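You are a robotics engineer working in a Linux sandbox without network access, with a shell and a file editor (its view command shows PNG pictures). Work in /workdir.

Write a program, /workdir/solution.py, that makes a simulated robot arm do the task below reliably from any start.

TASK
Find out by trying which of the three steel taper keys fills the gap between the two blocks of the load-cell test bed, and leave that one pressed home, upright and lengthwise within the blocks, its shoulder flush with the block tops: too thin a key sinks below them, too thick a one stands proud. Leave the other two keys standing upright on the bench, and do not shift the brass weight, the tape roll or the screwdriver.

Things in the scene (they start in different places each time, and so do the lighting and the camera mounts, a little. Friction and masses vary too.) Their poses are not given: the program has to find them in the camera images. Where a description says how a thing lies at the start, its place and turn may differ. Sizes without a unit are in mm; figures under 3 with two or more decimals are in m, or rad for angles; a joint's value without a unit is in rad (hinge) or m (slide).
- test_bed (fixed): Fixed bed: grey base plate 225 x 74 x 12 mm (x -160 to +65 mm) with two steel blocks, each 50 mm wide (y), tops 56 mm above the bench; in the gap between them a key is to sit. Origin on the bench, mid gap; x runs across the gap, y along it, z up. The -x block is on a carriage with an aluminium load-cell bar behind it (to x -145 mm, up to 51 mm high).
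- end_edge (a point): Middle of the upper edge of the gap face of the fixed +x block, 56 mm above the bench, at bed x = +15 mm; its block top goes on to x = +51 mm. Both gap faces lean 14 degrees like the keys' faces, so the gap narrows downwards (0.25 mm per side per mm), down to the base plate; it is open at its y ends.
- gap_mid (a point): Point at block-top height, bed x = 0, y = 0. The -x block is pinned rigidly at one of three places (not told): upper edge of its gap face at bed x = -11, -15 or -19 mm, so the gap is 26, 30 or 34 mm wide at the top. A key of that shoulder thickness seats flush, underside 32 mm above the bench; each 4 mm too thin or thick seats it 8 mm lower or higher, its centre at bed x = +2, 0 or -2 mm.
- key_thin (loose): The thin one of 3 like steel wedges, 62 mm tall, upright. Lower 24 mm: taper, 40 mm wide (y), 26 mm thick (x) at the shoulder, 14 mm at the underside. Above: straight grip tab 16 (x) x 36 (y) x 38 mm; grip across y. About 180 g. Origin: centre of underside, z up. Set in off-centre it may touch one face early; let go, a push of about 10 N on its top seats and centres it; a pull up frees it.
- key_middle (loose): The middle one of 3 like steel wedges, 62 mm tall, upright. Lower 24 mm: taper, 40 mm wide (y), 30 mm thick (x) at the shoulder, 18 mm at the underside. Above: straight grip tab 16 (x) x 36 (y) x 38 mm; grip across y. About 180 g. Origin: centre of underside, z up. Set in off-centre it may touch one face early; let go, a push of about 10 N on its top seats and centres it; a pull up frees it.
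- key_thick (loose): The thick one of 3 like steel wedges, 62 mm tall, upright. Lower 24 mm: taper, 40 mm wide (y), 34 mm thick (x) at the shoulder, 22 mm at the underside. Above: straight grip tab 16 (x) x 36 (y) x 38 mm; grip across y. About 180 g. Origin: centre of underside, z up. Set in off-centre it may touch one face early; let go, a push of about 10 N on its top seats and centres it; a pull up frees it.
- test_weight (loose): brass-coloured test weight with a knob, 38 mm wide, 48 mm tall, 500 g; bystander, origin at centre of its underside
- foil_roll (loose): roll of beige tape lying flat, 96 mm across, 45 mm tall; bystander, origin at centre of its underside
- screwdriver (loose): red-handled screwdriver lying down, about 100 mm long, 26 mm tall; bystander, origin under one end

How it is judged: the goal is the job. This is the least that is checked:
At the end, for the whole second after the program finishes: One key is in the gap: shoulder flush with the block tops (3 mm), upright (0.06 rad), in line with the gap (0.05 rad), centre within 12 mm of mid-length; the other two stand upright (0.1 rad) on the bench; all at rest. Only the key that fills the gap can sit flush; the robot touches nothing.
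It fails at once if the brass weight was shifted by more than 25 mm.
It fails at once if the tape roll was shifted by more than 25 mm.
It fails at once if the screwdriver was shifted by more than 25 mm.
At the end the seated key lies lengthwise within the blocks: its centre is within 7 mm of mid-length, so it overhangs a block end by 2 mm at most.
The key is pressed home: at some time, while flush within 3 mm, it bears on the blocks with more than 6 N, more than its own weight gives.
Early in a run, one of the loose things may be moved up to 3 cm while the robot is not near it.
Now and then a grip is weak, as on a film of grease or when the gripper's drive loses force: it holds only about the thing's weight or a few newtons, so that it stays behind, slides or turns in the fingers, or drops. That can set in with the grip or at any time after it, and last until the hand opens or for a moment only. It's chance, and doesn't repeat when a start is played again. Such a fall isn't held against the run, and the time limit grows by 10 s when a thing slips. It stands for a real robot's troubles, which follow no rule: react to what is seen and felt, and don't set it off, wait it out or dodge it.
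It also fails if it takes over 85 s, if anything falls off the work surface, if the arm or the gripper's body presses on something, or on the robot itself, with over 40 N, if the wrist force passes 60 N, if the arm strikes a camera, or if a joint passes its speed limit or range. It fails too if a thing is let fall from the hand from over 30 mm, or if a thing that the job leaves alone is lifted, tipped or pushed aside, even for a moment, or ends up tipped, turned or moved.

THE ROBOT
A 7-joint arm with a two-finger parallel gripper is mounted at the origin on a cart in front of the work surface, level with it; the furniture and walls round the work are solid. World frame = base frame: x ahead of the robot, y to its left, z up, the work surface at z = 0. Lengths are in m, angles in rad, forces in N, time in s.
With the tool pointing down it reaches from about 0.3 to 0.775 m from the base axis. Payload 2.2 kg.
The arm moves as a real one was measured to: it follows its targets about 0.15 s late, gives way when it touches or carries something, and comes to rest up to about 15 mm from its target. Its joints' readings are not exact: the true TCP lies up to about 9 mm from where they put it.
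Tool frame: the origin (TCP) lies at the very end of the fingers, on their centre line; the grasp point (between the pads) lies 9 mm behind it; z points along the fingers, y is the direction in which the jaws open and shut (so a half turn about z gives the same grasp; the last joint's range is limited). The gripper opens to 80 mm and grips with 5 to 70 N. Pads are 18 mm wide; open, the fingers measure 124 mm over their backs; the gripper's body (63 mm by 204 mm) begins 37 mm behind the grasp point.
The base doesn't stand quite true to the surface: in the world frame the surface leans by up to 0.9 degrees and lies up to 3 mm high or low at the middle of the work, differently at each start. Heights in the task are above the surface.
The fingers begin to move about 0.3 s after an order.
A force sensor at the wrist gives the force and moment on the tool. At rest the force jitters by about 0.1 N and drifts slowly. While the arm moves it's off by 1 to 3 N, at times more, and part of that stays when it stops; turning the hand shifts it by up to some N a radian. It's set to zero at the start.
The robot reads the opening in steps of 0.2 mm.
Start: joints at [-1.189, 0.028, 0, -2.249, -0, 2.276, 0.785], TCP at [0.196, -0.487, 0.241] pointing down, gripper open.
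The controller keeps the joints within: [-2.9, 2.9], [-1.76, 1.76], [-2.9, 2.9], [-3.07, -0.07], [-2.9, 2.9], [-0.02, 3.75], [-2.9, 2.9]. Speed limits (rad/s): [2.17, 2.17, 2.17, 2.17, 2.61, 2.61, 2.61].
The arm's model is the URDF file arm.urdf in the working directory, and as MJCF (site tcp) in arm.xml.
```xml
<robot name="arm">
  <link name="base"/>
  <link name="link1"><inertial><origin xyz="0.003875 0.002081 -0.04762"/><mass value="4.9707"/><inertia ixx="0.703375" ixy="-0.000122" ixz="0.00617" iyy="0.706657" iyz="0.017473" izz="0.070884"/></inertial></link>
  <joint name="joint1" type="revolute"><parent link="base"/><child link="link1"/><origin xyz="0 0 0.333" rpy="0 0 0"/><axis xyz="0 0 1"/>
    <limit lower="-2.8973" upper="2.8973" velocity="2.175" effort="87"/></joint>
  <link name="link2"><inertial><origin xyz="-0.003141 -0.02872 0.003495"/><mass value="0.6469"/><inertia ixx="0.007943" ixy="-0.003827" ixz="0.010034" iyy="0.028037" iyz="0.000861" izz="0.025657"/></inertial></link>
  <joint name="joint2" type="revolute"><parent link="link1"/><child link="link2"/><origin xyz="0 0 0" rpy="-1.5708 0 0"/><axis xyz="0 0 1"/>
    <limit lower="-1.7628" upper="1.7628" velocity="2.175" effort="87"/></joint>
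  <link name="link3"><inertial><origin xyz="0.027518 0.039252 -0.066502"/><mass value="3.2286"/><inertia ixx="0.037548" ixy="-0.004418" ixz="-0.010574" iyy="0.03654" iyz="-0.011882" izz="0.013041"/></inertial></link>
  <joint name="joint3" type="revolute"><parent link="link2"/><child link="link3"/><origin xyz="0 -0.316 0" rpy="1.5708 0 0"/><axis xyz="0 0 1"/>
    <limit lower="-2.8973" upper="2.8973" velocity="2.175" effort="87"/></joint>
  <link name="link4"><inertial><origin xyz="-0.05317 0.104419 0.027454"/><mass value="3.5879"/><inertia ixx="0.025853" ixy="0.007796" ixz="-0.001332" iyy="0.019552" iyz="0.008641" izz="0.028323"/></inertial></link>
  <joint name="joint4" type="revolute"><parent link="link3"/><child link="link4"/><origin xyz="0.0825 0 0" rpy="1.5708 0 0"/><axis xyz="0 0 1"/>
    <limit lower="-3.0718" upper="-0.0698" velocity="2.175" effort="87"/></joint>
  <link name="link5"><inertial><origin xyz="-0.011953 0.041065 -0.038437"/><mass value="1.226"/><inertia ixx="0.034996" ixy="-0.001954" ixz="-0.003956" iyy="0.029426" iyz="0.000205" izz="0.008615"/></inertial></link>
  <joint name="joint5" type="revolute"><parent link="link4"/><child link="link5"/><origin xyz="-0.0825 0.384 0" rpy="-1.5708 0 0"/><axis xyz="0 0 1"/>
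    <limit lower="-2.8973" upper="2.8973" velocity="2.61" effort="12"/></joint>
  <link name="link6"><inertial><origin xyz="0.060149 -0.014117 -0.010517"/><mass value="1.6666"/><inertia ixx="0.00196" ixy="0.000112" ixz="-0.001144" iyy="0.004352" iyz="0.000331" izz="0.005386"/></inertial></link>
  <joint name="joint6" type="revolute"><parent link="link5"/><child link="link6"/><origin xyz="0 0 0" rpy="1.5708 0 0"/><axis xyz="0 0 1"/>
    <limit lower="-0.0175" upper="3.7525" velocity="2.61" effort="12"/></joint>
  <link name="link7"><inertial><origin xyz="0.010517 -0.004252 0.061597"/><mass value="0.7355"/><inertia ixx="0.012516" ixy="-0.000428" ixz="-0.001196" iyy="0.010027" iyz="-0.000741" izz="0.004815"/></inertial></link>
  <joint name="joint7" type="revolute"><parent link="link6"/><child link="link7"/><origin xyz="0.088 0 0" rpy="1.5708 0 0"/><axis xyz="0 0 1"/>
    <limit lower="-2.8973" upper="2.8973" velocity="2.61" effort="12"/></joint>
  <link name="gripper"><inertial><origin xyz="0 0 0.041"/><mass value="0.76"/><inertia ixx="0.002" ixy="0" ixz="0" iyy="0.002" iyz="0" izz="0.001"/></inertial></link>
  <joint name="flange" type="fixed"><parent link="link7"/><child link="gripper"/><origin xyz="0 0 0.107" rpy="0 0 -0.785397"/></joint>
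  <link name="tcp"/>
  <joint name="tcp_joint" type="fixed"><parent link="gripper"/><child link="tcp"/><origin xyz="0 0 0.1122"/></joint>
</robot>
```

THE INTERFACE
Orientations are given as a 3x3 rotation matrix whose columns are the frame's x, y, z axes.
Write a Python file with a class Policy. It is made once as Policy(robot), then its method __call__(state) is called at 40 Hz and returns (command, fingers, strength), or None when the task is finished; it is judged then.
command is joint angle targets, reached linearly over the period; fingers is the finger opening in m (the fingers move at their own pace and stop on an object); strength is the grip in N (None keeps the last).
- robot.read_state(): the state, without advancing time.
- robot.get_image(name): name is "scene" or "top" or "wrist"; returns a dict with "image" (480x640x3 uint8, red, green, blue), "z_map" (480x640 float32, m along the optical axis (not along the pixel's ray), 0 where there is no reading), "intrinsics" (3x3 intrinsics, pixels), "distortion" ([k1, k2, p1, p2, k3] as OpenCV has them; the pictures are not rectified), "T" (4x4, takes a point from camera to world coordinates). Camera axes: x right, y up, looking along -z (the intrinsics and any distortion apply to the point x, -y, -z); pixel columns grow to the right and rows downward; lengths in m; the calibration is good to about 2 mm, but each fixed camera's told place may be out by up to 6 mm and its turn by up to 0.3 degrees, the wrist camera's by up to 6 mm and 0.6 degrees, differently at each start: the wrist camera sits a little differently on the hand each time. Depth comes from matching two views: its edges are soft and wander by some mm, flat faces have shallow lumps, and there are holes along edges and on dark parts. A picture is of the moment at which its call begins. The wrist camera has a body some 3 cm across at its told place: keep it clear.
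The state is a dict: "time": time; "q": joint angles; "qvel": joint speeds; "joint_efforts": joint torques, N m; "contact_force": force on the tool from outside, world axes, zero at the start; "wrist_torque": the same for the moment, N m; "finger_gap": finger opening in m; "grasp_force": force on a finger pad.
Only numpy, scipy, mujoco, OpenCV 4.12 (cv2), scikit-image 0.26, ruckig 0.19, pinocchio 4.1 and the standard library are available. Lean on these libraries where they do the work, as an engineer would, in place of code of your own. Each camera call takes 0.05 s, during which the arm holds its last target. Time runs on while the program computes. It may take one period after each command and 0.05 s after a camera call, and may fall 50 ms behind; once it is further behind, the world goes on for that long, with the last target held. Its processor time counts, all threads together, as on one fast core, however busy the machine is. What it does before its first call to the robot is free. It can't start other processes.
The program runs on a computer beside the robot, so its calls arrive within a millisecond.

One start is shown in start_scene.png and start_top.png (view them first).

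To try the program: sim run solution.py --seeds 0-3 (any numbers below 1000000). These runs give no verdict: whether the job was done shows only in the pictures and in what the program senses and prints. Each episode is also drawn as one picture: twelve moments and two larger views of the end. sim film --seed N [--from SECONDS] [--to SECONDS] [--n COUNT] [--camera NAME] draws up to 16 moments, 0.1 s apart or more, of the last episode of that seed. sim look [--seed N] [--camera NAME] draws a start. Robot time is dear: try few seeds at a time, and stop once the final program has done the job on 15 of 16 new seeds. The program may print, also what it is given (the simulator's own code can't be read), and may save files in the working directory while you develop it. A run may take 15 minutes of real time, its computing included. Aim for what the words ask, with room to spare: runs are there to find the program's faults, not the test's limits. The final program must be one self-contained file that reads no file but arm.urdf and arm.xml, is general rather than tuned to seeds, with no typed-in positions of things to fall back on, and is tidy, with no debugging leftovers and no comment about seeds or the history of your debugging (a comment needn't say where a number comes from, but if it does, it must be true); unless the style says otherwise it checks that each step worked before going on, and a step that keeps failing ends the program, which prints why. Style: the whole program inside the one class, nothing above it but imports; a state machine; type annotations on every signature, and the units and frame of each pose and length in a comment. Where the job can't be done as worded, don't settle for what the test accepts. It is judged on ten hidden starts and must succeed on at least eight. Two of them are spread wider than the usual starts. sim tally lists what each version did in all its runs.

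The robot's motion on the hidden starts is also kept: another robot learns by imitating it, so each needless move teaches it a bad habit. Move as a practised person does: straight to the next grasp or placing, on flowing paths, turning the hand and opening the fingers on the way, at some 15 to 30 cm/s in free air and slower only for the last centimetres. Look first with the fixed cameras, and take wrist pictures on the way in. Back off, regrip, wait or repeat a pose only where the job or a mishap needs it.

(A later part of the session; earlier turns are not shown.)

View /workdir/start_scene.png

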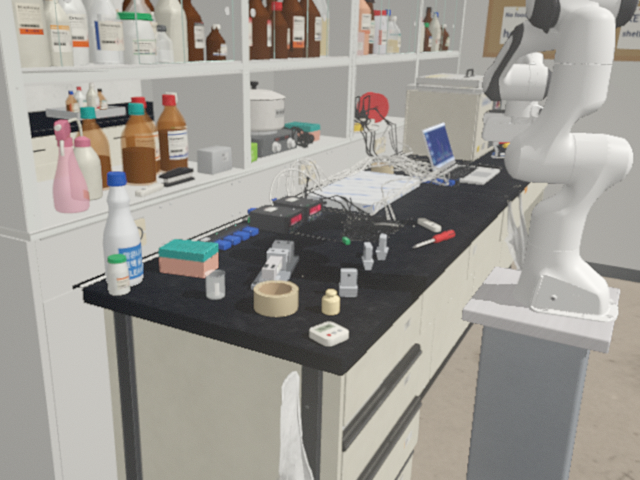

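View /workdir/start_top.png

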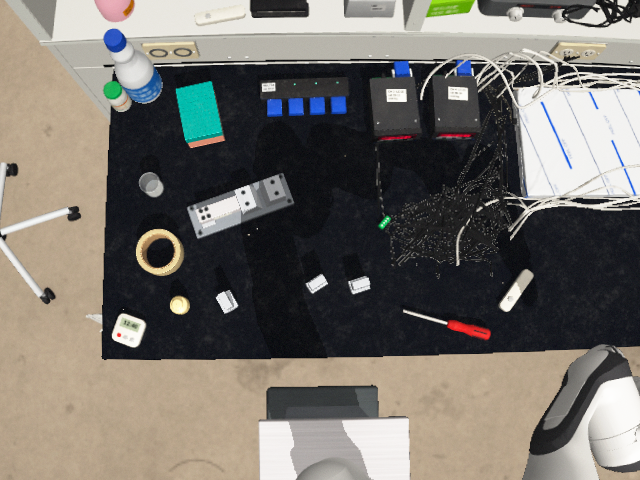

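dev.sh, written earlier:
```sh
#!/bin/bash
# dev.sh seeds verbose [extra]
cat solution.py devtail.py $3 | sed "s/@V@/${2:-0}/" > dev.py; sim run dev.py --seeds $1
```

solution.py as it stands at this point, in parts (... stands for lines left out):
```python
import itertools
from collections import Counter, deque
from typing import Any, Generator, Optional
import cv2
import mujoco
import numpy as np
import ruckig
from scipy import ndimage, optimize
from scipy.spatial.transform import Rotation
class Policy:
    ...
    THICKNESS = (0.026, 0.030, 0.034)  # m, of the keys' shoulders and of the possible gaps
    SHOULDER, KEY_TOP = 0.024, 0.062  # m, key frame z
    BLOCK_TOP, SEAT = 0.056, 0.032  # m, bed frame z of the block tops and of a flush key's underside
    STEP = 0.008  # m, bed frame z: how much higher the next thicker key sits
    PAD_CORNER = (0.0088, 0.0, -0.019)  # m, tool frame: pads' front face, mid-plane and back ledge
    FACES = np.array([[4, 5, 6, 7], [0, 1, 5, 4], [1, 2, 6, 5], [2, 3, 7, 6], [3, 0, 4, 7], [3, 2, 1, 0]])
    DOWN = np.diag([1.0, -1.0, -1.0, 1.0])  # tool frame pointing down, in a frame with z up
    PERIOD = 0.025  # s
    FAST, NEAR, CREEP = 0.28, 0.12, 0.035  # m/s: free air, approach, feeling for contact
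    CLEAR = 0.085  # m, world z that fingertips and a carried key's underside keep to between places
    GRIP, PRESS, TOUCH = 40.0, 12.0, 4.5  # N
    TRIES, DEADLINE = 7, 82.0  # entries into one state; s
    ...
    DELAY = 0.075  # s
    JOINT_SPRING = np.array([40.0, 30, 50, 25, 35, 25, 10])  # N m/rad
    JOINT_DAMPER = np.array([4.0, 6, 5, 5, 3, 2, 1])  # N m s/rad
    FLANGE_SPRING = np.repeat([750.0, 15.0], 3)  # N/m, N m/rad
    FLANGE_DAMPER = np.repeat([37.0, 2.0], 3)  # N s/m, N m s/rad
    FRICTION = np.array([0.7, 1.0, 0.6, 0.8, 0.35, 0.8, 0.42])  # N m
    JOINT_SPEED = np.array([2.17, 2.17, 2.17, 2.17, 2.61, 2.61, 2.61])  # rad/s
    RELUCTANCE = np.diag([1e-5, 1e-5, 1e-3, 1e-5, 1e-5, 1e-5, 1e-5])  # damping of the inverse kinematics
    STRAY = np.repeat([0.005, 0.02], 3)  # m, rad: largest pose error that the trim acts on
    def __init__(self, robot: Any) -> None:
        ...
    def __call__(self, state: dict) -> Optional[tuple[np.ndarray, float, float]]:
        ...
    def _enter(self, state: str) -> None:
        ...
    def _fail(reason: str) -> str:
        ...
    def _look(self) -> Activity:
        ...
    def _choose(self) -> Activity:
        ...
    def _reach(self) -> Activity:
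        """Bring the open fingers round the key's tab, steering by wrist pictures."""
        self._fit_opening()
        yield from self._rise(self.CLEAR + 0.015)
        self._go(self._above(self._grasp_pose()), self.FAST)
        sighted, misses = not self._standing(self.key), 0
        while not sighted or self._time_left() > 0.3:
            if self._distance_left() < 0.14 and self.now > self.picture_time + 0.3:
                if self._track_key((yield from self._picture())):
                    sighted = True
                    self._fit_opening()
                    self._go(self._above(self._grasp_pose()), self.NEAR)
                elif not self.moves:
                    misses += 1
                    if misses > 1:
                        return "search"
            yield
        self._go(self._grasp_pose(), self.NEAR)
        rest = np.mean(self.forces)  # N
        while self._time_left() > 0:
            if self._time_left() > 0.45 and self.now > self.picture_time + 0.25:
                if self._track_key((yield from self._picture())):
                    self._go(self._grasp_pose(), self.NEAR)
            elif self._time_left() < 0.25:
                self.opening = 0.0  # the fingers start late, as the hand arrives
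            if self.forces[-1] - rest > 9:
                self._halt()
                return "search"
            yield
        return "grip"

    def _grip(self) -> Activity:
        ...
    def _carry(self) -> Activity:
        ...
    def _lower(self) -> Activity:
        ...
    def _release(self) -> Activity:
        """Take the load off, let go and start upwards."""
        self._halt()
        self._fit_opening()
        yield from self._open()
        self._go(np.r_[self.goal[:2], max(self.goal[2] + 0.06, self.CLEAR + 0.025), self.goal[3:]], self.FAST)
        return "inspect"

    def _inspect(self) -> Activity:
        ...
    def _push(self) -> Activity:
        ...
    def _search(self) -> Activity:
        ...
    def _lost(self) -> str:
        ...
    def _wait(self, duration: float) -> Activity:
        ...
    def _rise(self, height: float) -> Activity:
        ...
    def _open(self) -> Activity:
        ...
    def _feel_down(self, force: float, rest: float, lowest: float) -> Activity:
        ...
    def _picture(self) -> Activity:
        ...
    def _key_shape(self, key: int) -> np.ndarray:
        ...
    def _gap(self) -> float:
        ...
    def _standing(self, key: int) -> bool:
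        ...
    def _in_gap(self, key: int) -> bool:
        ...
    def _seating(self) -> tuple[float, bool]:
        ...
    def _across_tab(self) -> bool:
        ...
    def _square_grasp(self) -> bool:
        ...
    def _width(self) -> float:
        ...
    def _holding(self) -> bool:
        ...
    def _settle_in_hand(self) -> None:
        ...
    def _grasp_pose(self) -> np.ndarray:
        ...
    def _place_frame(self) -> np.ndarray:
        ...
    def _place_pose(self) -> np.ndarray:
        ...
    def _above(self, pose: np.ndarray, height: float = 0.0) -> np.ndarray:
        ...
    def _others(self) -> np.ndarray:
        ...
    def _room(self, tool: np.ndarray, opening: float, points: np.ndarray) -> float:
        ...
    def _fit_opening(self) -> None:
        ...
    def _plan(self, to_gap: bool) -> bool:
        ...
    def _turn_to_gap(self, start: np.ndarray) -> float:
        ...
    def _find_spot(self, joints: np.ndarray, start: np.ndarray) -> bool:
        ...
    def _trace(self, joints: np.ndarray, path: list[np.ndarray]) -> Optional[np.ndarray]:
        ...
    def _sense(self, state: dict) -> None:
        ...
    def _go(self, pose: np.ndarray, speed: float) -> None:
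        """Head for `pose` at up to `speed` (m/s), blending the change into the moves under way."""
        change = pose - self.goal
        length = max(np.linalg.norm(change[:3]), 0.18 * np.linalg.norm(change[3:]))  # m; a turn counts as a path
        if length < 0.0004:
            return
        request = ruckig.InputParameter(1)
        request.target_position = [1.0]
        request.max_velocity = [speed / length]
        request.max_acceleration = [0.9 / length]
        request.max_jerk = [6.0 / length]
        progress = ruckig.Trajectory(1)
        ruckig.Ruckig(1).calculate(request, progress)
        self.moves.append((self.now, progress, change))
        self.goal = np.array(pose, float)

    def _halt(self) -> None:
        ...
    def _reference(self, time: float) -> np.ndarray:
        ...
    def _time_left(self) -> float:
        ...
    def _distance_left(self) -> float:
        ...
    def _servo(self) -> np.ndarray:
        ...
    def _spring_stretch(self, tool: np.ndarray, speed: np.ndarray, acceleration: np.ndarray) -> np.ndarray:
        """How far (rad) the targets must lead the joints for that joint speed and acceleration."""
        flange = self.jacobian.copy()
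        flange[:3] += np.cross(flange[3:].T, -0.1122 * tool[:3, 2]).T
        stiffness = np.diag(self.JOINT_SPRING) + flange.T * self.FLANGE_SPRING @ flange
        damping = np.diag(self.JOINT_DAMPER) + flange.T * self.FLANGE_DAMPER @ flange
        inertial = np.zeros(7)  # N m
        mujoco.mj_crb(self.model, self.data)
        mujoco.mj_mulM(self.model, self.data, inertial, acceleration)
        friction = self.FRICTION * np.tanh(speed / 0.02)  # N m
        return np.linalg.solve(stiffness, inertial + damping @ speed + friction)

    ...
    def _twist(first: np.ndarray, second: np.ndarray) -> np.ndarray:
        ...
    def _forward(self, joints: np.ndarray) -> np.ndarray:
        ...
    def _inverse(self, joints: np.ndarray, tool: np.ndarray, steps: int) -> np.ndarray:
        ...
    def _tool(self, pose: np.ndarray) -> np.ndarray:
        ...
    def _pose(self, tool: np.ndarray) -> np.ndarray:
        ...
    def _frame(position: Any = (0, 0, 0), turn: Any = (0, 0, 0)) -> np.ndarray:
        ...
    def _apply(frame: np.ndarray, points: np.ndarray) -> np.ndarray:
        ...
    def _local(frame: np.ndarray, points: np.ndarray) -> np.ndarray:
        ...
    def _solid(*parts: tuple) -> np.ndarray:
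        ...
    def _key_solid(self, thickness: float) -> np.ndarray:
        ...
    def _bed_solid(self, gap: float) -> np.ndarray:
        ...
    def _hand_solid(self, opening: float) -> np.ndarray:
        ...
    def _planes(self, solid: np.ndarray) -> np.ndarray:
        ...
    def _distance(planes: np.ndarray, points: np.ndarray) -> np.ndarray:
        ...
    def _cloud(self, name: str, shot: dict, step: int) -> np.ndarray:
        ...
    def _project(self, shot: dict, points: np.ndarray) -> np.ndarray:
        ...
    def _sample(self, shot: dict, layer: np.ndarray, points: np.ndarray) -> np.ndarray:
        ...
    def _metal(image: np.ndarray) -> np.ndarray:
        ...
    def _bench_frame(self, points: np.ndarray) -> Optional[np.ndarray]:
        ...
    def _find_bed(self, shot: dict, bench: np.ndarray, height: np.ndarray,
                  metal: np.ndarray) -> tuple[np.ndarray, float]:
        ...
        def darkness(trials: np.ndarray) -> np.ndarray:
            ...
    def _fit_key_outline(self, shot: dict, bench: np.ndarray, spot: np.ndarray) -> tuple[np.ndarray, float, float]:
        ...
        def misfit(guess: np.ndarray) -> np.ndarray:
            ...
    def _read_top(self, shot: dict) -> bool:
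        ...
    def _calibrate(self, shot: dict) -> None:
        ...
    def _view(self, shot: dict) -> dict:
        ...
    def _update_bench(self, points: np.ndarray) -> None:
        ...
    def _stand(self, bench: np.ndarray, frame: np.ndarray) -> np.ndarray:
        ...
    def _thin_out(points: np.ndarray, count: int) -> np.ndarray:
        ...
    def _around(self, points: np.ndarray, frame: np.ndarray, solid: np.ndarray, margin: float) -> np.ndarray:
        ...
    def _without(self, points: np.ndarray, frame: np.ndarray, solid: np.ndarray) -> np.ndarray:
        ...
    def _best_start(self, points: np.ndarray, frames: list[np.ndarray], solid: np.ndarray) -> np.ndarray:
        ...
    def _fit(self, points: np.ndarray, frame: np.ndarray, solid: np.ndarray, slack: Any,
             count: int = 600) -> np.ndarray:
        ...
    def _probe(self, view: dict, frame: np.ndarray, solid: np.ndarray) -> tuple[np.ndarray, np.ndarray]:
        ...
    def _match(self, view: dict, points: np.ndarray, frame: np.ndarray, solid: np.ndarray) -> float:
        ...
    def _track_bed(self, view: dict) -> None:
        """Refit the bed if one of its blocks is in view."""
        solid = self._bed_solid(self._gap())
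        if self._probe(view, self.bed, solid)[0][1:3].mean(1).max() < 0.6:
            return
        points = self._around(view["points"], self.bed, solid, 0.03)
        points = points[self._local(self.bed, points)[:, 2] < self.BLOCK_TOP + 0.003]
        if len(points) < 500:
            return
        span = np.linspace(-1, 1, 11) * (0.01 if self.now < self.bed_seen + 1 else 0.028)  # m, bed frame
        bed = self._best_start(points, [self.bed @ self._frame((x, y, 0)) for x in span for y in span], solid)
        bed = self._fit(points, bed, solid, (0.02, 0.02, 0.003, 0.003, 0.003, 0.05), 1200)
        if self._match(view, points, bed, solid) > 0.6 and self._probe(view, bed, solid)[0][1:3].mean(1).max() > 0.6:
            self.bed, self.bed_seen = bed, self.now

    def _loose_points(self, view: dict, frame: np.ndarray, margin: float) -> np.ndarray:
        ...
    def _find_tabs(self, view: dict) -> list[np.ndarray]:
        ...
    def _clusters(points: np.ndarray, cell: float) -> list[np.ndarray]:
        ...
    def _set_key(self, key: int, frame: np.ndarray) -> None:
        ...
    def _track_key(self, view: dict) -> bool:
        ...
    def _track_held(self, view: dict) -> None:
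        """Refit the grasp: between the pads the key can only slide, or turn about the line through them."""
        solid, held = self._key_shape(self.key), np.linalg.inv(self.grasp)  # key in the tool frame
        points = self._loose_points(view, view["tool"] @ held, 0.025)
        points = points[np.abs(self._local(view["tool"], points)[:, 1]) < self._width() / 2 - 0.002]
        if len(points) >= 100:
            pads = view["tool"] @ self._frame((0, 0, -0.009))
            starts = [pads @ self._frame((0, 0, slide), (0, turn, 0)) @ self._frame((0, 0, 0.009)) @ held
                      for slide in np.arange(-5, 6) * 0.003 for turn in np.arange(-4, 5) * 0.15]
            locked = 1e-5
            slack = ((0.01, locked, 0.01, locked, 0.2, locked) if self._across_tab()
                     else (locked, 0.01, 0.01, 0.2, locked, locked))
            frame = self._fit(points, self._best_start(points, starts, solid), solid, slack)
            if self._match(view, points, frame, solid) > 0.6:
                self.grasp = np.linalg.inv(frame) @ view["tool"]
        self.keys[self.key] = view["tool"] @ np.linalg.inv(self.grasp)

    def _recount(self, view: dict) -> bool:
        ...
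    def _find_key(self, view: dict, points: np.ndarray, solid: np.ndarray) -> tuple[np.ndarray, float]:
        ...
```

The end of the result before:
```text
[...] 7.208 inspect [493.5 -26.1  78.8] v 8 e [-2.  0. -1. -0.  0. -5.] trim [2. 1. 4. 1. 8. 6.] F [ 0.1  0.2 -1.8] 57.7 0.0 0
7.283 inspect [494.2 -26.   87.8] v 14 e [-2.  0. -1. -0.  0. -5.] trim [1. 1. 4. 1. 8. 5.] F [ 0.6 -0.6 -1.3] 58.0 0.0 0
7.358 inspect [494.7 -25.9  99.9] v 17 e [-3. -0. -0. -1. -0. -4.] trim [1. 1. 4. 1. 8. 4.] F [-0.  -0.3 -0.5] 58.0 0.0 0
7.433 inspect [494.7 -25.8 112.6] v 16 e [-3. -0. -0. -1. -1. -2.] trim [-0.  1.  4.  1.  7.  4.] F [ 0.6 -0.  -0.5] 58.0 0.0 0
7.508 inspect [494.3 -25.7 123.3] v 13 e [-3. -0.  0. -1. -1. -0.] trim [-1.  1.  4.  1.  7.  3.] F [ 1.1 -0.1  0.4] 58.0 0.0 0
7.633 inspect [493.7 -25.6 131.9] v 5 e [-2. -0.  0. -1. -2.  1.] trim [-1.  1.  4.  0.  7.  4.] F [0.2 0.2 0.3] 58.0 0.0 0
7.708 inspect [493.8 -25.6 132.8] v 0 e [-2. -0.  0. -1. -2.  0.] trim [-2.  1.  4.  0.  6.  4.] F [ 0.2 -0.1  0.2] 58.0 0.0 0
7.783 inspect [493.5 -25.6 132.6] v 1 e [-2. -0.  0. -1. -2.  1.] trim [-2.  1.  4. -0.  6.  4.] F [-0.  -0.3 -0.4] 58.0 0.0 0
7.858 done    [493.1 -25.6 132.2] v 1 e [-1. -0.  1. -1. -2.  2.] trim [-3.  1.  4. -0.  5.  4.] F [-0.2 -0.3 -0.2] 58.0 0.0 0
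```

```bash
cd /workdir; cat > ed.py <<'E'
s=open('solution.py').read()
def R(a,b):
    global s
    assert s.count(a)==1,(s.count(a),a)
    s=s.replace(a,b)
def save(): open('solution.py','w').write(s)
E
python - <<'E'
from ed import *
R('''        return np.linalg.solve(stiffness, inertial + damping @ speed + friction)
''','''        torque = inertial + damping @ speed + friction
        if self.in_contact:
            # Sinking the target would also push sideways and twist; cancel all but the downward force.
            compliance = self.jacobian @ np.linalg.solve(stiffness, self.jacobian.T)
            wrench = np.linalg.inv(compliance)[:, 2] * (self._reference(self.now)[2] - self.pose[2])
            torque -= self.jacobian.T @ (wrench * (1, 1, 0, 1, 1, 1))
        return np.linalg.solve(stiffness, torque)
''')
R('''        self._halt()
        self.keys[self.key] = self._tool(self.pose) @ np.linalg.inv(self.grasp)
''','''        self._brake()
        self.keys[self.key] = self._tool(self.pose) @ np.linalg.inv(self.grasp)
''')
R('''        request = ruckig.InputParameter(1)
        request.target_position = [1.0]
        request.max_velocity = [speed / length]
        request.max_acceleration = [0.9 / length]
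        request.max_jerk = [6.0 / length]
''','''        self._add_move(change, length, 0.0, speed)

    def _brake(self) -> None:
        """Come smoothly to rest from whatever moves are under way."""
        run_out = (self._reference(self.now + self.PERIOD) - self._reference(self.now)) / self.PERIOD * 0.25
        length, free = self._length(run_out), not self.in_contact
        self._halt()
        if free and length > 0.002:
            self._add_move(run_out, length, length / 0.25, length / 0.25)

    @staticmethod
    def _length(change: np.ndarray) -> float:
        """Size (m) of a pose change; a turn counts as a path 0.18 m from its axis."""
        return float(max(np.linalg.norm(change[:3]), 0.18 * np.linalg.norm(change[3:])))

    def _add_move(self, change: np.ndarray, length: float, start_speed: float, speed: float) -> None:
        """Start a jerk-limited pose change of that length (m), with its first and top speed (m/s)."""
        request = ruckig.InputParameter(1)
        request.current_velocity = [start_speed / length]
        request.target_position = [1.0]
        request.max_velocity = [speed / length]
        request.max_acceleration = [0.9 / length]
        request.max_jerk = [6.0 / length]
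''')
R('''        length = max(np.linalg.norm(change[:3]), 0.18 * np.linalg.norm(change[3:]))  # m; a turn counts as a path
        if length < 0.0004:
            return
        self._add_move(change, length, 0.0, speed)
''','''        if self._length(change) > 0.0004:
            self._add_move(change, self._length(change), 0.0, speed)
''')
R("        self.goal = np.array(pose, float)\n","        self.goal = self.goal + change\n")
R("np.arange(-5, 6) * 0.003 for turn","np.arange(-6, 6) * 0.0035 for turn")
R('''        points = points[self._local(self.bed, points)[:, 2] < self.BLOCK_TOP + 0.003]
''','''        points = points[self._local(self.bed, points)[:, 2] < self.BLOCK_TOP + 0.003]
        key = view["tool"] @ np.linalg.inv(self.grasp) if self.state in ("carry", "lower") else self.keys[self.key]
        points = self._without(points, key, self._key_shape(self.key))
''')
save()
E
cat > inj_wrong.py <<'E'
Dev=Policy
class Policy(Dev):
    def _read_top(s,shot):
        r=super()._read_top(shot); sz,g=s.guesses[0]; w=(sz,{0:1,1:0,2:0}[g]); print('TRUE',s.guesses[0],'using',w); s.guesses.remove(w); s.guesses.insert(0,w); return r
E
./dev.sh 6-8 0 inj_wrong.py | grep -v "held 1.00.* $"
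```

```text
seed 6: ran (22.77 s, 0.47 s of it while the program computed)
  peaks (forces smoothed over 0.04 s; joint_speed as a share of its limit): {'wrist_N': 16.37, 'joint_speed': 0.63}
  printed:
    id 1799215047090656386
    TRUE ((2, 0, 1), 2) using ((2, 0, 1), 0)
    0.47 -> choose pose [ 195.6 -487.1  239.2] [-1.189  0.004  0.   ] err [-0.  0. -0. -0.  0.  0.] F [-0.2  0.1  0. ] gap 80.5 gf 0.0
      guess ((2, 0, 1), 0) mount [ 0.7  2.4 -4.8]
    0.49 -> reach pose [ 195.6 -487.1  239.2] [-1.189  0.004  0.   ] err [-0.  0. -0. -0.  0.  0.] F [-0.1 -0.  -0.2] gap 80.5 gf 0.0
    3.49 -> grip pose [502.7 -24.8  51. ] [-0.678 -0.002  0.004] err [-0.1 -0.2  1.1  2.5  0.3  1.3] F [-0.7  0.2 -0.5] gap 58.0 gf 0.0
    3.82 -> carry pose [502.5 -24.8  50.7] [-0.678 -0.002  0.004] err [-0.2 -0.1  0.8  2.6  0.8  1. ] F [-1.4 -0.1  1.4] gap 35.8 gf 40.0
    5.17 -> lower pose [644.8  70.4 132.7] [-1.48   0.     0.001] err [-39.5 -21.8  -1.1 162.2  -0.7  -7.8] F [-0.3  0.3 -2.5] gap 35.8 gf 40.0
       6.99 held 1.00 [ -0.3   0.  -42.8] [   8.    0. 3142.] 40.0 seat -16.1
    6.99 -> release pose [683.7  95.1  66.5] [-1.647 -0.     0.015] err [-0.   3.7 12.5 -8.1  4.6  3.4] F [-0.3  4.9 13.8] gap 35.8 gf 40.0
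    7.39 -> inspect pose [684.1  94.3  66.9] [-1.647 -0.002  0.016] err [  0.4  -0.9 -59.6  -0.3  -2.1   1.2] F [0.5 0.  0.6] gap 42.0 gf 0.0
       SEAT [  2.7   0.8 -16.2] [-6.  6.  9.] False
    8.07 -> push pose [685.2  93.5 126.1] [-1.648 -0.005  0.015] err [ 1.6 -1.6 -0.4 -0.7 -5.1  0.3] F [-0.  -0.8  0.3] gap 54.1 gf 0.0
    9.74 -> inspect pose [683.6  95.2  85.1] [-1.645 -0.002  0.022] err [  0.2   0.  -39.6  -0.    0.2   0.7] F [-4.5 -2.   6.8] gap 0.5 gf 3.5
       SEAT [  2.4   0.5 -16.2] [-3. 12. -3.] False
    This key is too thin: shoulder at -16.2 mm.
    10.22 -> choose pose [684.9  95.3 122. ] [-1.646 -0.002  0.025] err [ 1.6  0.1 -2.7 -0.4 -0.   3.2] F [ 0.3 -0.4  1.3] gap 13.7 gf 0.0
      guess ((2, 0, 1), 2) mount [ 0.7  2.4 -4.8]
    10.24 -> reach pose [685.   95.3 123. ] [-1.646 -0.002  0.025] err [ 1.6  0.1 -1.7 -0.4  0.   3.4] F [-0.1 -0.6  1. ] gap 16.2 gf 0.0
    11.02 -> grip pose [684.3  97.   66.5] [-1.653 -0.007  0.009] err [ -1.7   1.8   0.4 -10.5   7.4  -4.9] F [ 0.1 -0.1 -0.3] gap 54.1 gf 0.0
    11.32 -> carry pose [684.3  96.1  65.8] [-1.646 -0.014  0.01 ] err [-1.6  0.9 -0.2 -3.7  0.8 -3.8] F [-0.2 -0.1  0.7] gap 35.8 gf 40.0
    12.64 -> lower pose [526.9  -3.2 127.3] [-0.848 -0.02   0.004] err [  31.2   19.6    0.3 -155.4   -0.5   -0.9] F [-0.6 -1.8 -0.4] gap 35.8 gf 40.0
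    13.87 -> release pose [497.9 -22.6  49.5] [-0.696 -0.013  0.008] err [ 1.8  0.3  5.5 -3.8 -0.7  5.1] F [-2.6 -0.7  8.4] gap 35.8 gf 40.0
    14.27 -> inspect pose [496.2 -22.5  46.9] [-0.695 -0.009  0.004] err [  0.1   0.4 -63.1  -1.9   3.1   1.3] F [-0.7 -0.2  0.5] gap 42.0 gf 0.0
       SEAT [-133.6  177.8  -32.2] [ -0.   0. 950.] False
    14.97 -> choose pose [498.9 -23.1 108.2] [-0.692 -0.015  0.004] err [ 2.8 -0.1 -1.8  0.6 -2.3  1.6] F [-1.1 -0.1  0.8] gap 58.0 gf 0.0
      guess ((2, 0, 1), 2) mount [ 0.7  2.4 -4.8]
    14.99 -> reach pose [498.9 -23.1 109.2] [-0.692 -0.015  0.004] err [ 2.8 -0.1 -0.8  0.6 -2.4  1.6] F [-1.1  0.   0.9] gap 58.0 gf 0.0
       15.32 key False -9.00 [0. 0. 0.] [0. 0. 0.]
       15.67 key False -9.00 [ 0. -0.  0.] [0. 0. 0.]
    16.82 -> grip pose [427.4  77.   51.8] [ 0.71  -0.003  0.002] err [-0.5 -0.1  1.3 -2.5 -2.3  1.6] F [-1.2 -0.8 -0.5] gap 58.0 gf 0.0
    17.14 -> carry pose [427.1  77.   51.1] [ 0.71  -0.002  0.002] err [-0.8 -0.1  0.5 -2.5 -1.1  2.4] F [-1.8 -0.9  0.4] gap 35.8 gf 40.0
    18.72 -> lower pose [659.8  94.9 132.7] [ 1.422  0.009 -0.006] err [-25.7   0.1  -0.8 -71.3  -1.9  -2.9] F [ 0.  -0.8 -1.4] gap 35.8 gf 40.0
       20.04 held 1.00 [ -0.9   0.  -42.8] [ 0. -7.  0.] 40.0 seat -0.2
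    20.04 -> release pose [685.2  94.6  82.6] [ 1.489  0.013 -0.005] err [ 0.3  0.6 11.5  1.4 -1.1  0. ] F [-6.5 -0.7 13.3] gap 35.8 gf 40.0
    20.44 -> inspect pose [685.4  94.5  82.9] [ 1.488  0.012 -0.006] err [  0.2  -0.1 -59.6  -0.2  -0.1  -0.6] F [-1.4 -1.4  0.6] gap 42.0 gf 0.0
       SEAT [ 1.7 -0.3 -0.2] [-0. -8.  3.] True
    Key pressed home; its shoulder is -0.2 mm from the block tops.
    21.34 -> done pose [685.8  94.  142.6] [ 1.487  0.014 -0.007] err [ 0.6 -0.5  0.  -1.6  1.2 -1.6] F [-1.1 -1.4  0.5] gap 58.0 gf 0.0
seed 7: ran (23.38 s, 0.41 s of it while the program computed)
  peaks (forces smoothed over 0.04 s; joint_speed as a share of its limit): {'wrist_N': 15.08, 'joint_speed': 0.64}
  printed:
    id 1799215047051091288
    TRUE ((1, 0, 2), 0) using ((1, 0, 2), 1)
    0.53 -> choose pose [ 195.6 -487.1  239.2] [-1.189  0.004  0.   ] err [ 0. -0.  0.  0. -0. -0.] F [ 0.  -0.1 -0. ] gap 80.5 gf 0.0
      guess ((1, 0, 2), 1) mount [ 0.6 -1.2 -1.8]
    0.56 -> reach pose [ 195.6 -487.1  239.2] [-1.189  0.004  0.   ] err [ 0.  0.  0.  0. -0.  0.] F [ 0.   0.1 -0. ] gap 80.5 gf 0.0
    4.61 -> grip pose [536.5 319.1  53.7] [-0.469 -0.007  0.021] err [-0.4  0.1  0.5 -6.   2.9 -0.3] F [-0.7  0.5 -0.6] gap 58.0 gf 0.0
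    4.93 -> carry pose [536.4 319.1  53.5] [-0.469 -0.007  0.021] err [-0.4  0.1  0.3 -6.   3.  -0.5] F [-0.8 -0.2  1. ] gap 35.8 gf 40.0
    6.63 -> lower pose [626.9  62.4 133.1] [-1.593  0.009  0.025] err [-16.6  40.2  -0.4 157.6  -8.    4.5] F [ 1.4 -1.1  0.2] gap 35.8 gf 40.0
       7.78 held 1.00 [  0.4   0.  -42.4] [   7.    0. 3142.] 40.0 seat 8.0
    7.78 -> release pose [643.2  22.3  90.6] [-1.745  0.015  0.022] err [-0.4  1.4 13.3  2.   2.1  0.1] F [-3.2 -0.1 14. ] gap 35.8 gf 40.0
    8.18 -> inspect pose [643.5  22.3  91.1] [-1.745  0.016  0.023] err [  0.3  -0.  -59.5  -0.    0.3   0.9] F [-0.  -0.2 -0. ] gap 42.0 gf 0.0
       SEAT [-1.9  0.   8. ] [ -3.  -0. -13.] False
    8.86 -> push pose [644.4  22.8 150.1] [-1.744  0.017  0.021] err [ 1.2  0.6 -0.5  1.3  2.  -0.4] F [ 0.2 -0.3  0.6] gap 58.0 gf 0.0
    10.56 -> inspect pose [644.   21.  109.5] [-1.747  0.017  0.026] err [  0.2   0.  -39.6   0.    0.1   0.6] F [-1.5 -0.6  4.9] gap 0.5 gf 2.7
       SEAT [-2.3 -2.7  7.9] [ 9.  0. -2.] False
    This key is too thick: shoulder at +7.9 mm.
    11.03 -> choose pose [644.3  21.4 146.6] [-1.746  0.019  0.029] err [ 0.4  0.3 -2.4  0.9  1.8  3.2] F [ 0.7 -0.1  0.7] gap 13.7 gf 0.0
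      guess ((1, 0, 2), 0) mount [ 0.6 -1.2 -1.8]
    11.06 -> reach pose [644.3  21.4 147.6] [-1.746  0.019  0.029] err [ 0.4  0.3 -1.5  0.9  1.9  3.3] F [-0.2  0.2  0.3] gap 16.2 gf 0.0
    11.83 -> grip pose [643.7  21.   90.8] [-1.751  0.014  0.011] err [-1.8 -0.1  0.3 -1.2  3.1 -3.6] F [ 0.2 -0.6 -1.3] gap 58.0 gf 0.0
    12.16 -> carry pose [644.6  21.   91. ] [-1.751  0.014  0.012] err [-1.  -0.   0.6 -1.1  3.4 -2. ] F [-3.8 -0.2  3.2] gap 35.8 gf 40.0
    13.71 -> lower pose [542.9 285.2 129.2] [-0.626 -0.01   0.022] err [  10.8  -34.     2.2 -141.3    5.     1.9] F [-1.6  0.1 -3.3] gap 35.8 gf 40.0
    14.91 -> release pose [533.4 320.1  53.3] [-0.486 -0.015  0.026] err [ 1.2  0.9  5.7 -0.5  1.2  3.5] F [-1.7 -1.2  7. ] gap 35.8 gf 40.0
    15.31 -> inspect pose [532.1 319.4  50.4] [-0.482 -0.014  0.02 ] err [ -0.    0.2 -59.6   2.9   1.9  -1.7] F [ 0.2 -0.1  0.9] gap 42.0 gf 0.0
       SEAT [273.  160.9 -32.1] [   0.    0. 1261.] False
    15.98 -> choose pose [535.  320.8 108. ] [-0.481 -0.02   0.025] err [ 2.8  1.6 -2.   4.1 -3.7  3.3] F [-1.1  0.4  1.2] gap 58.0 gf 0.0
      guess ((1, 0, 2), 0) mount [ 0.6 -1.2 -1.8]
    16.01 -> reach pose [534.9 320.7 109.1] [-0.481 -0.019  0.025] err [ 2.8  1.5 -0.9  4.1 -3.6  3.1] F [-1.5  0.5  0.6] gap 58.0 gf 0.0
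       16.98 key False -9.00 [0. 0. 0.] [0. 0. 0.]
    18.11 -> grip pose [552.5  10.8  49.8] [ 0.651 -0.018 -0.009] err [-0.3  1.5  1.   1.5 -4.1  2.8] F [-0.9  0.2 -0.9] gap 58.0 gf 0.0
    18.43 -> carry pose [552.3   9.7  49.1] [ 0.656 -0.015 -0.012] err [-0.5  0.3  0.3  6.6 -1.   0.3] F [ 0.1  0.4 -1.1] gap 35.8 gf 40.0
    19.51 -> lower pose [614.7  17.  134. ] [ 1.171 -0.006 -0.024] err [ -29.6   -5.     0.9 -223.1   -4.4   -4.6] F [-2.2  0.6 -3. ] gap 35.8 gf 40.0
       20.78 held 1.00 [ -0.5   0.  -42.4] [  0. -10.  -0.] 40.0 seat 0.0
    20.78 -> release pose [644.9  20.8  82.8] [ 1.396 -0.001 -0.024] err [ 0.2  0.3  9.8 -0.6  2.5 -0.7] F [-8.1  0.1 12.7] gap 35.8 gf 40.0
    21.18 -> inspect pose [645.4  20.9  83.4] [ 1.396 -0.002 -0.025] err [  0.5   0.  -59.4  -0.1  -0.3  -1.2] F [-0.9 -0.4  0.2] gap 42.0 gf 0.0
       SEAT [ 1.9 -1.6 -0.1] [-10. -10. -16.] True
    Key pressed home; its shoulder is -0.1 mm from the block tops.
    22.08 -> done pose [646.4  20.7 142.9] [ 1.395 -0.001 -0.025] err [ 1.5 -0.2  0.1 -0.6  0.7 -0.6] F [-1.1 -0.5  0.2] gap 58.0 gf 0.0
seed 8: stopped at 23.31 s: the program stopped with an error, or used up its computing time (23.31 s, 0.36 s of it while the program computed)
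  peaks (forces smoothed over 0.04 s; joint_speed as a share of its limit): {'wrist_N': 16.14, 'joint_speed': 0.67}
  printed:
    Traceback (most recent call last):
      File "/workdir/dev.py", line 1199, in __call__
        if r is None: pickle.dump((s.log,s.pics),open(f'data/r_{s.id}.pk','wb'))
                      ~~~~~~~~~~~^^^^^^^^^^^^^^^^^^^^^^^^^^^^^^^^^^^^^^^^^^^^^^^
    OSError: [Errno 27] File too large
    id 1799215046975685333
    TRUE ((2, 0, 1), 2) using ((2, 0, 1), 0)
    0.48 -> choose pose [ 195.6 -487.1  239.2] [-1.189  0.004  0.   ] err [-0.  0. -0.  0.  0. -0.] F [ 0.   0.1 -0.1] gap 80.5 gf 0.0
      guess ((2, 0, 1), 0) mount [-1.  -1.7 -1.7]
    0.51 -> reach pose [ 195.6 -487.1  239.2] [-1.189  0.004  0.   ] err [ 0.  0.  0.  0.  0. -0.] F [-0.   0.1 -0.1] gap 80.5 gf 0.0
       2.83 key False -9.00 [0. 0. 0.] [0. 0. 0.]
       3.18 key False -9.00 [0. 0. 0.] [0. 0. 0.]
    4.53 -> grip pose [545.7 102.9  48.3] [-1.791 -0.001  0.007] err [-0.4 -0.4  0.7  3.2 -0.4 -0.9] F [-0.5  0.9 -0.4] gap 58.0 gf 0.0
    4.86 -> carry pose [545.6 103.   48. ] [-1.791 -0.001  0.007] err [-0.5 -0.3  0.4  3.4 -0.6 -1.3] F [-0.4  0.8  0.4] gap 35.8 gf 40.0
    6.18 -> lower pose [676.8  16.1 132. ] [-1.435 -0.009  0.01 ] err [-31.7   6.6   0.6 -74.8   4.5   5.9] F [ 0.4  0.3 -1.1] gap 35.8 gf 40.0
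       7.93 held 1.00 [ -0.7  -0.  -42.5] [   13.    -0. -3142.] 39.9 seat -16.1
    7.93 -> release pose [709.3   5.7  64.6] [-1.36  -0.021  0.006] err [ 0.8 -3.8 10.  -0.2 -6.6  1.8] F [-7.2 -4.4 14.7] gap 35.8 gf 39.9
    8.33 -> inspect pose [709.4   6.4  64.9] [-1.359 -0.021  0.006] err [  0.1   0.8 -59.7   1.2  -0.1   0. ] F [0.2 0.3 0.8] gap 42.0 gf 0.0
       SEAT [  2.3  -0.5 -16.1] [-4. 17. 16.] False
    9.01 -> push pose [711.3   7.  124. ] [-1.359 -0.022  0.006] err [ 1.9  1.3 -0.6  0.7 -1.7 -0.5] F [0.2 0.2 0.9] gap 58.0 gf 0.0
    10.71 -> inspect pose [708.9   5.2  83.3] [-1.361 -0.022  0.013] err [  0.3   0.  -39.6  -0.   -0.1   0.7] F [-4.5  0.6  5.3] gap 0.5 gf 2.9
       SEAT [  2.7  -0.7 -16.1] [-5. 15. -2.] False
    This key is too thin: shoulder at -16.1 mm.
    11.18 -> choose pose [710.2   4.9 120.3] [-1.362 -0.024  0.014] err [ 1.5 -0.3 -2.6 -1.2 -1.5  2.3] F [-0.4  0.4  0.9] gap 13.7 gf 0.0
      guess ((2, 0, 1), 2) mount [-1.  -1.7 -1.7]
    11.21 -> reach pose [710.2   4.9 121.3] [-1.362 -0.024  0.015] err [ 1.6 -0.3 -1.6 -1.2 -1.6  2.5] F [-1.1  0.4  0.4] gap 16.2 gf 0.0
    11.98 -> grip pose [707.6   5.1  64.7] [-1.36  -0.021  0.004] err [-1.4  0.1  0.4  8.9 -1.8 -2.1] F [ 0.6  0.6 -0.4] gap 54.1 gf 0.0
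    12.28 -> carry pose [708.3   5.1  65. ] [-1.36  -0.021  0.006] err [-0.7  0.1  0.7  8.9 -2.1 -0.6] F [ 0.5  0.7 -0.5] gap 35.8 gf 39.8
    13.58 -> lower pose [553.3  81.6 126.8] [-1.73  -0.015  0.006] err [ 31.8 -16.4  -0.2  75.9  -4.6  -2.1] F [-0.7  0.9 -1.4] gap 35.8 gf 39.8
    14.83 -> release pose [523.1  98.4  47.6] [-1.802 -0.008  0.009] err [1.5 0.6 5.8 4.  3.1 1.3] F [-1.9  0.9  7.6] gap 35.8 gf 39.7
    15.23 -> inspect pose [521.4  98.1  44.9] [-1.804 -0.01   0.004] err [ -0.1   0.3 -65.1   1.9   0.9  -3.6] F [-0.7  0.8  0.1] gap 42.0 gf 0.0
       SEAT [128.4 163.7 -32.1] [   0.    0. -443.] False
    15.93 -> choose pose [524.5  97.9 107.9] [-1.808 -0.01   0.012] err [ 3.   0.  -2.1 -1.8  1.1  4.5] F [-0.1  0.7  0.7] gap 58.0 gf 0.0
      guess ((2, 0, 1), 2) mount [-1.  -1.7 -1.7]
    15.96 -> reach pose [524.4  97.8 109. ] [-1.808 -0.01   0.012] err [ 2.9 -0.  -1.  -1.9  0.9  4.2] F [-0.5  0.4  0.4] gap 58.0 gf 0.0
       16.63 key False -9.00 [0. 0. 0.] [0. 0. 0.]
    18.63 -> grip pose [444.4 128.3  48.6] [ 0.909 -0.001 -0.018] err [-0.9  0.6  1.2  3.2 -0.2 -1.7] F [ 2.6  1.3 -0.5] gap 58.0 gf 0.0
    18.96 -> carry pose [444.2 128.3  47.9] [ 0.909 -0.    -0.017] err [-1.1  0.5  0.5  3.2  0.8 -0.9] F [2.4 1.2 0.2] gap 35.8 gf 40.0
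    20.61 -> lower pose [672.5  23.8 132.7] [ 1.656  0.017 -0.012] err [ -37.9   18.8    0.  -122.4   -5.3    3.4] F [ 5.2  0.9 -0.2] gap 35.8 gf 40.0
       22.01 held 1.00 [ -0.7  -0.  -42.7] [-0.  0. -0.] 40.0 seat 0.2
    22.01 -> release pose [710.    5.5  80.9] [ 1.774  0.023 -0.015] err [ 0.1  0.6 14.   1.6 -3.2 -1.1] F [ 0.4  2.9 13.9] gap 35.8 gf 40.0
    22.41 -> inspect pose [710.3   5.5  81.4] [ 1.774  0.023 -0.016] err [  0.3  -0.  -59.5   0.2   0.3  -0.9] F [1.5 2.3 0.3] gap 42.0 gf 0.0
       SEAT [ 1.2  0.6 -0.1] [-6. -7. -1.] True
    Key pressed home; its shoulder is -0.1 mm from the block tops.
    23.31 -> done pose [710.9   4.9 141.1] [ 1.772  0.025 -0.016] err [ 0.9 -0.6  0.2 -1.8  2.2 -0.8] F [2.  2.2 0.1] gap 58.0 gf 0.0
seed 6 drawn, picture: /workdir/pics/film_24_6.png
seed 7 drawn, picture: /workdir/pics/film_24_7.png
seed 8 drawn, picture: /workdir/pics/film_24_8.png
3 run
```

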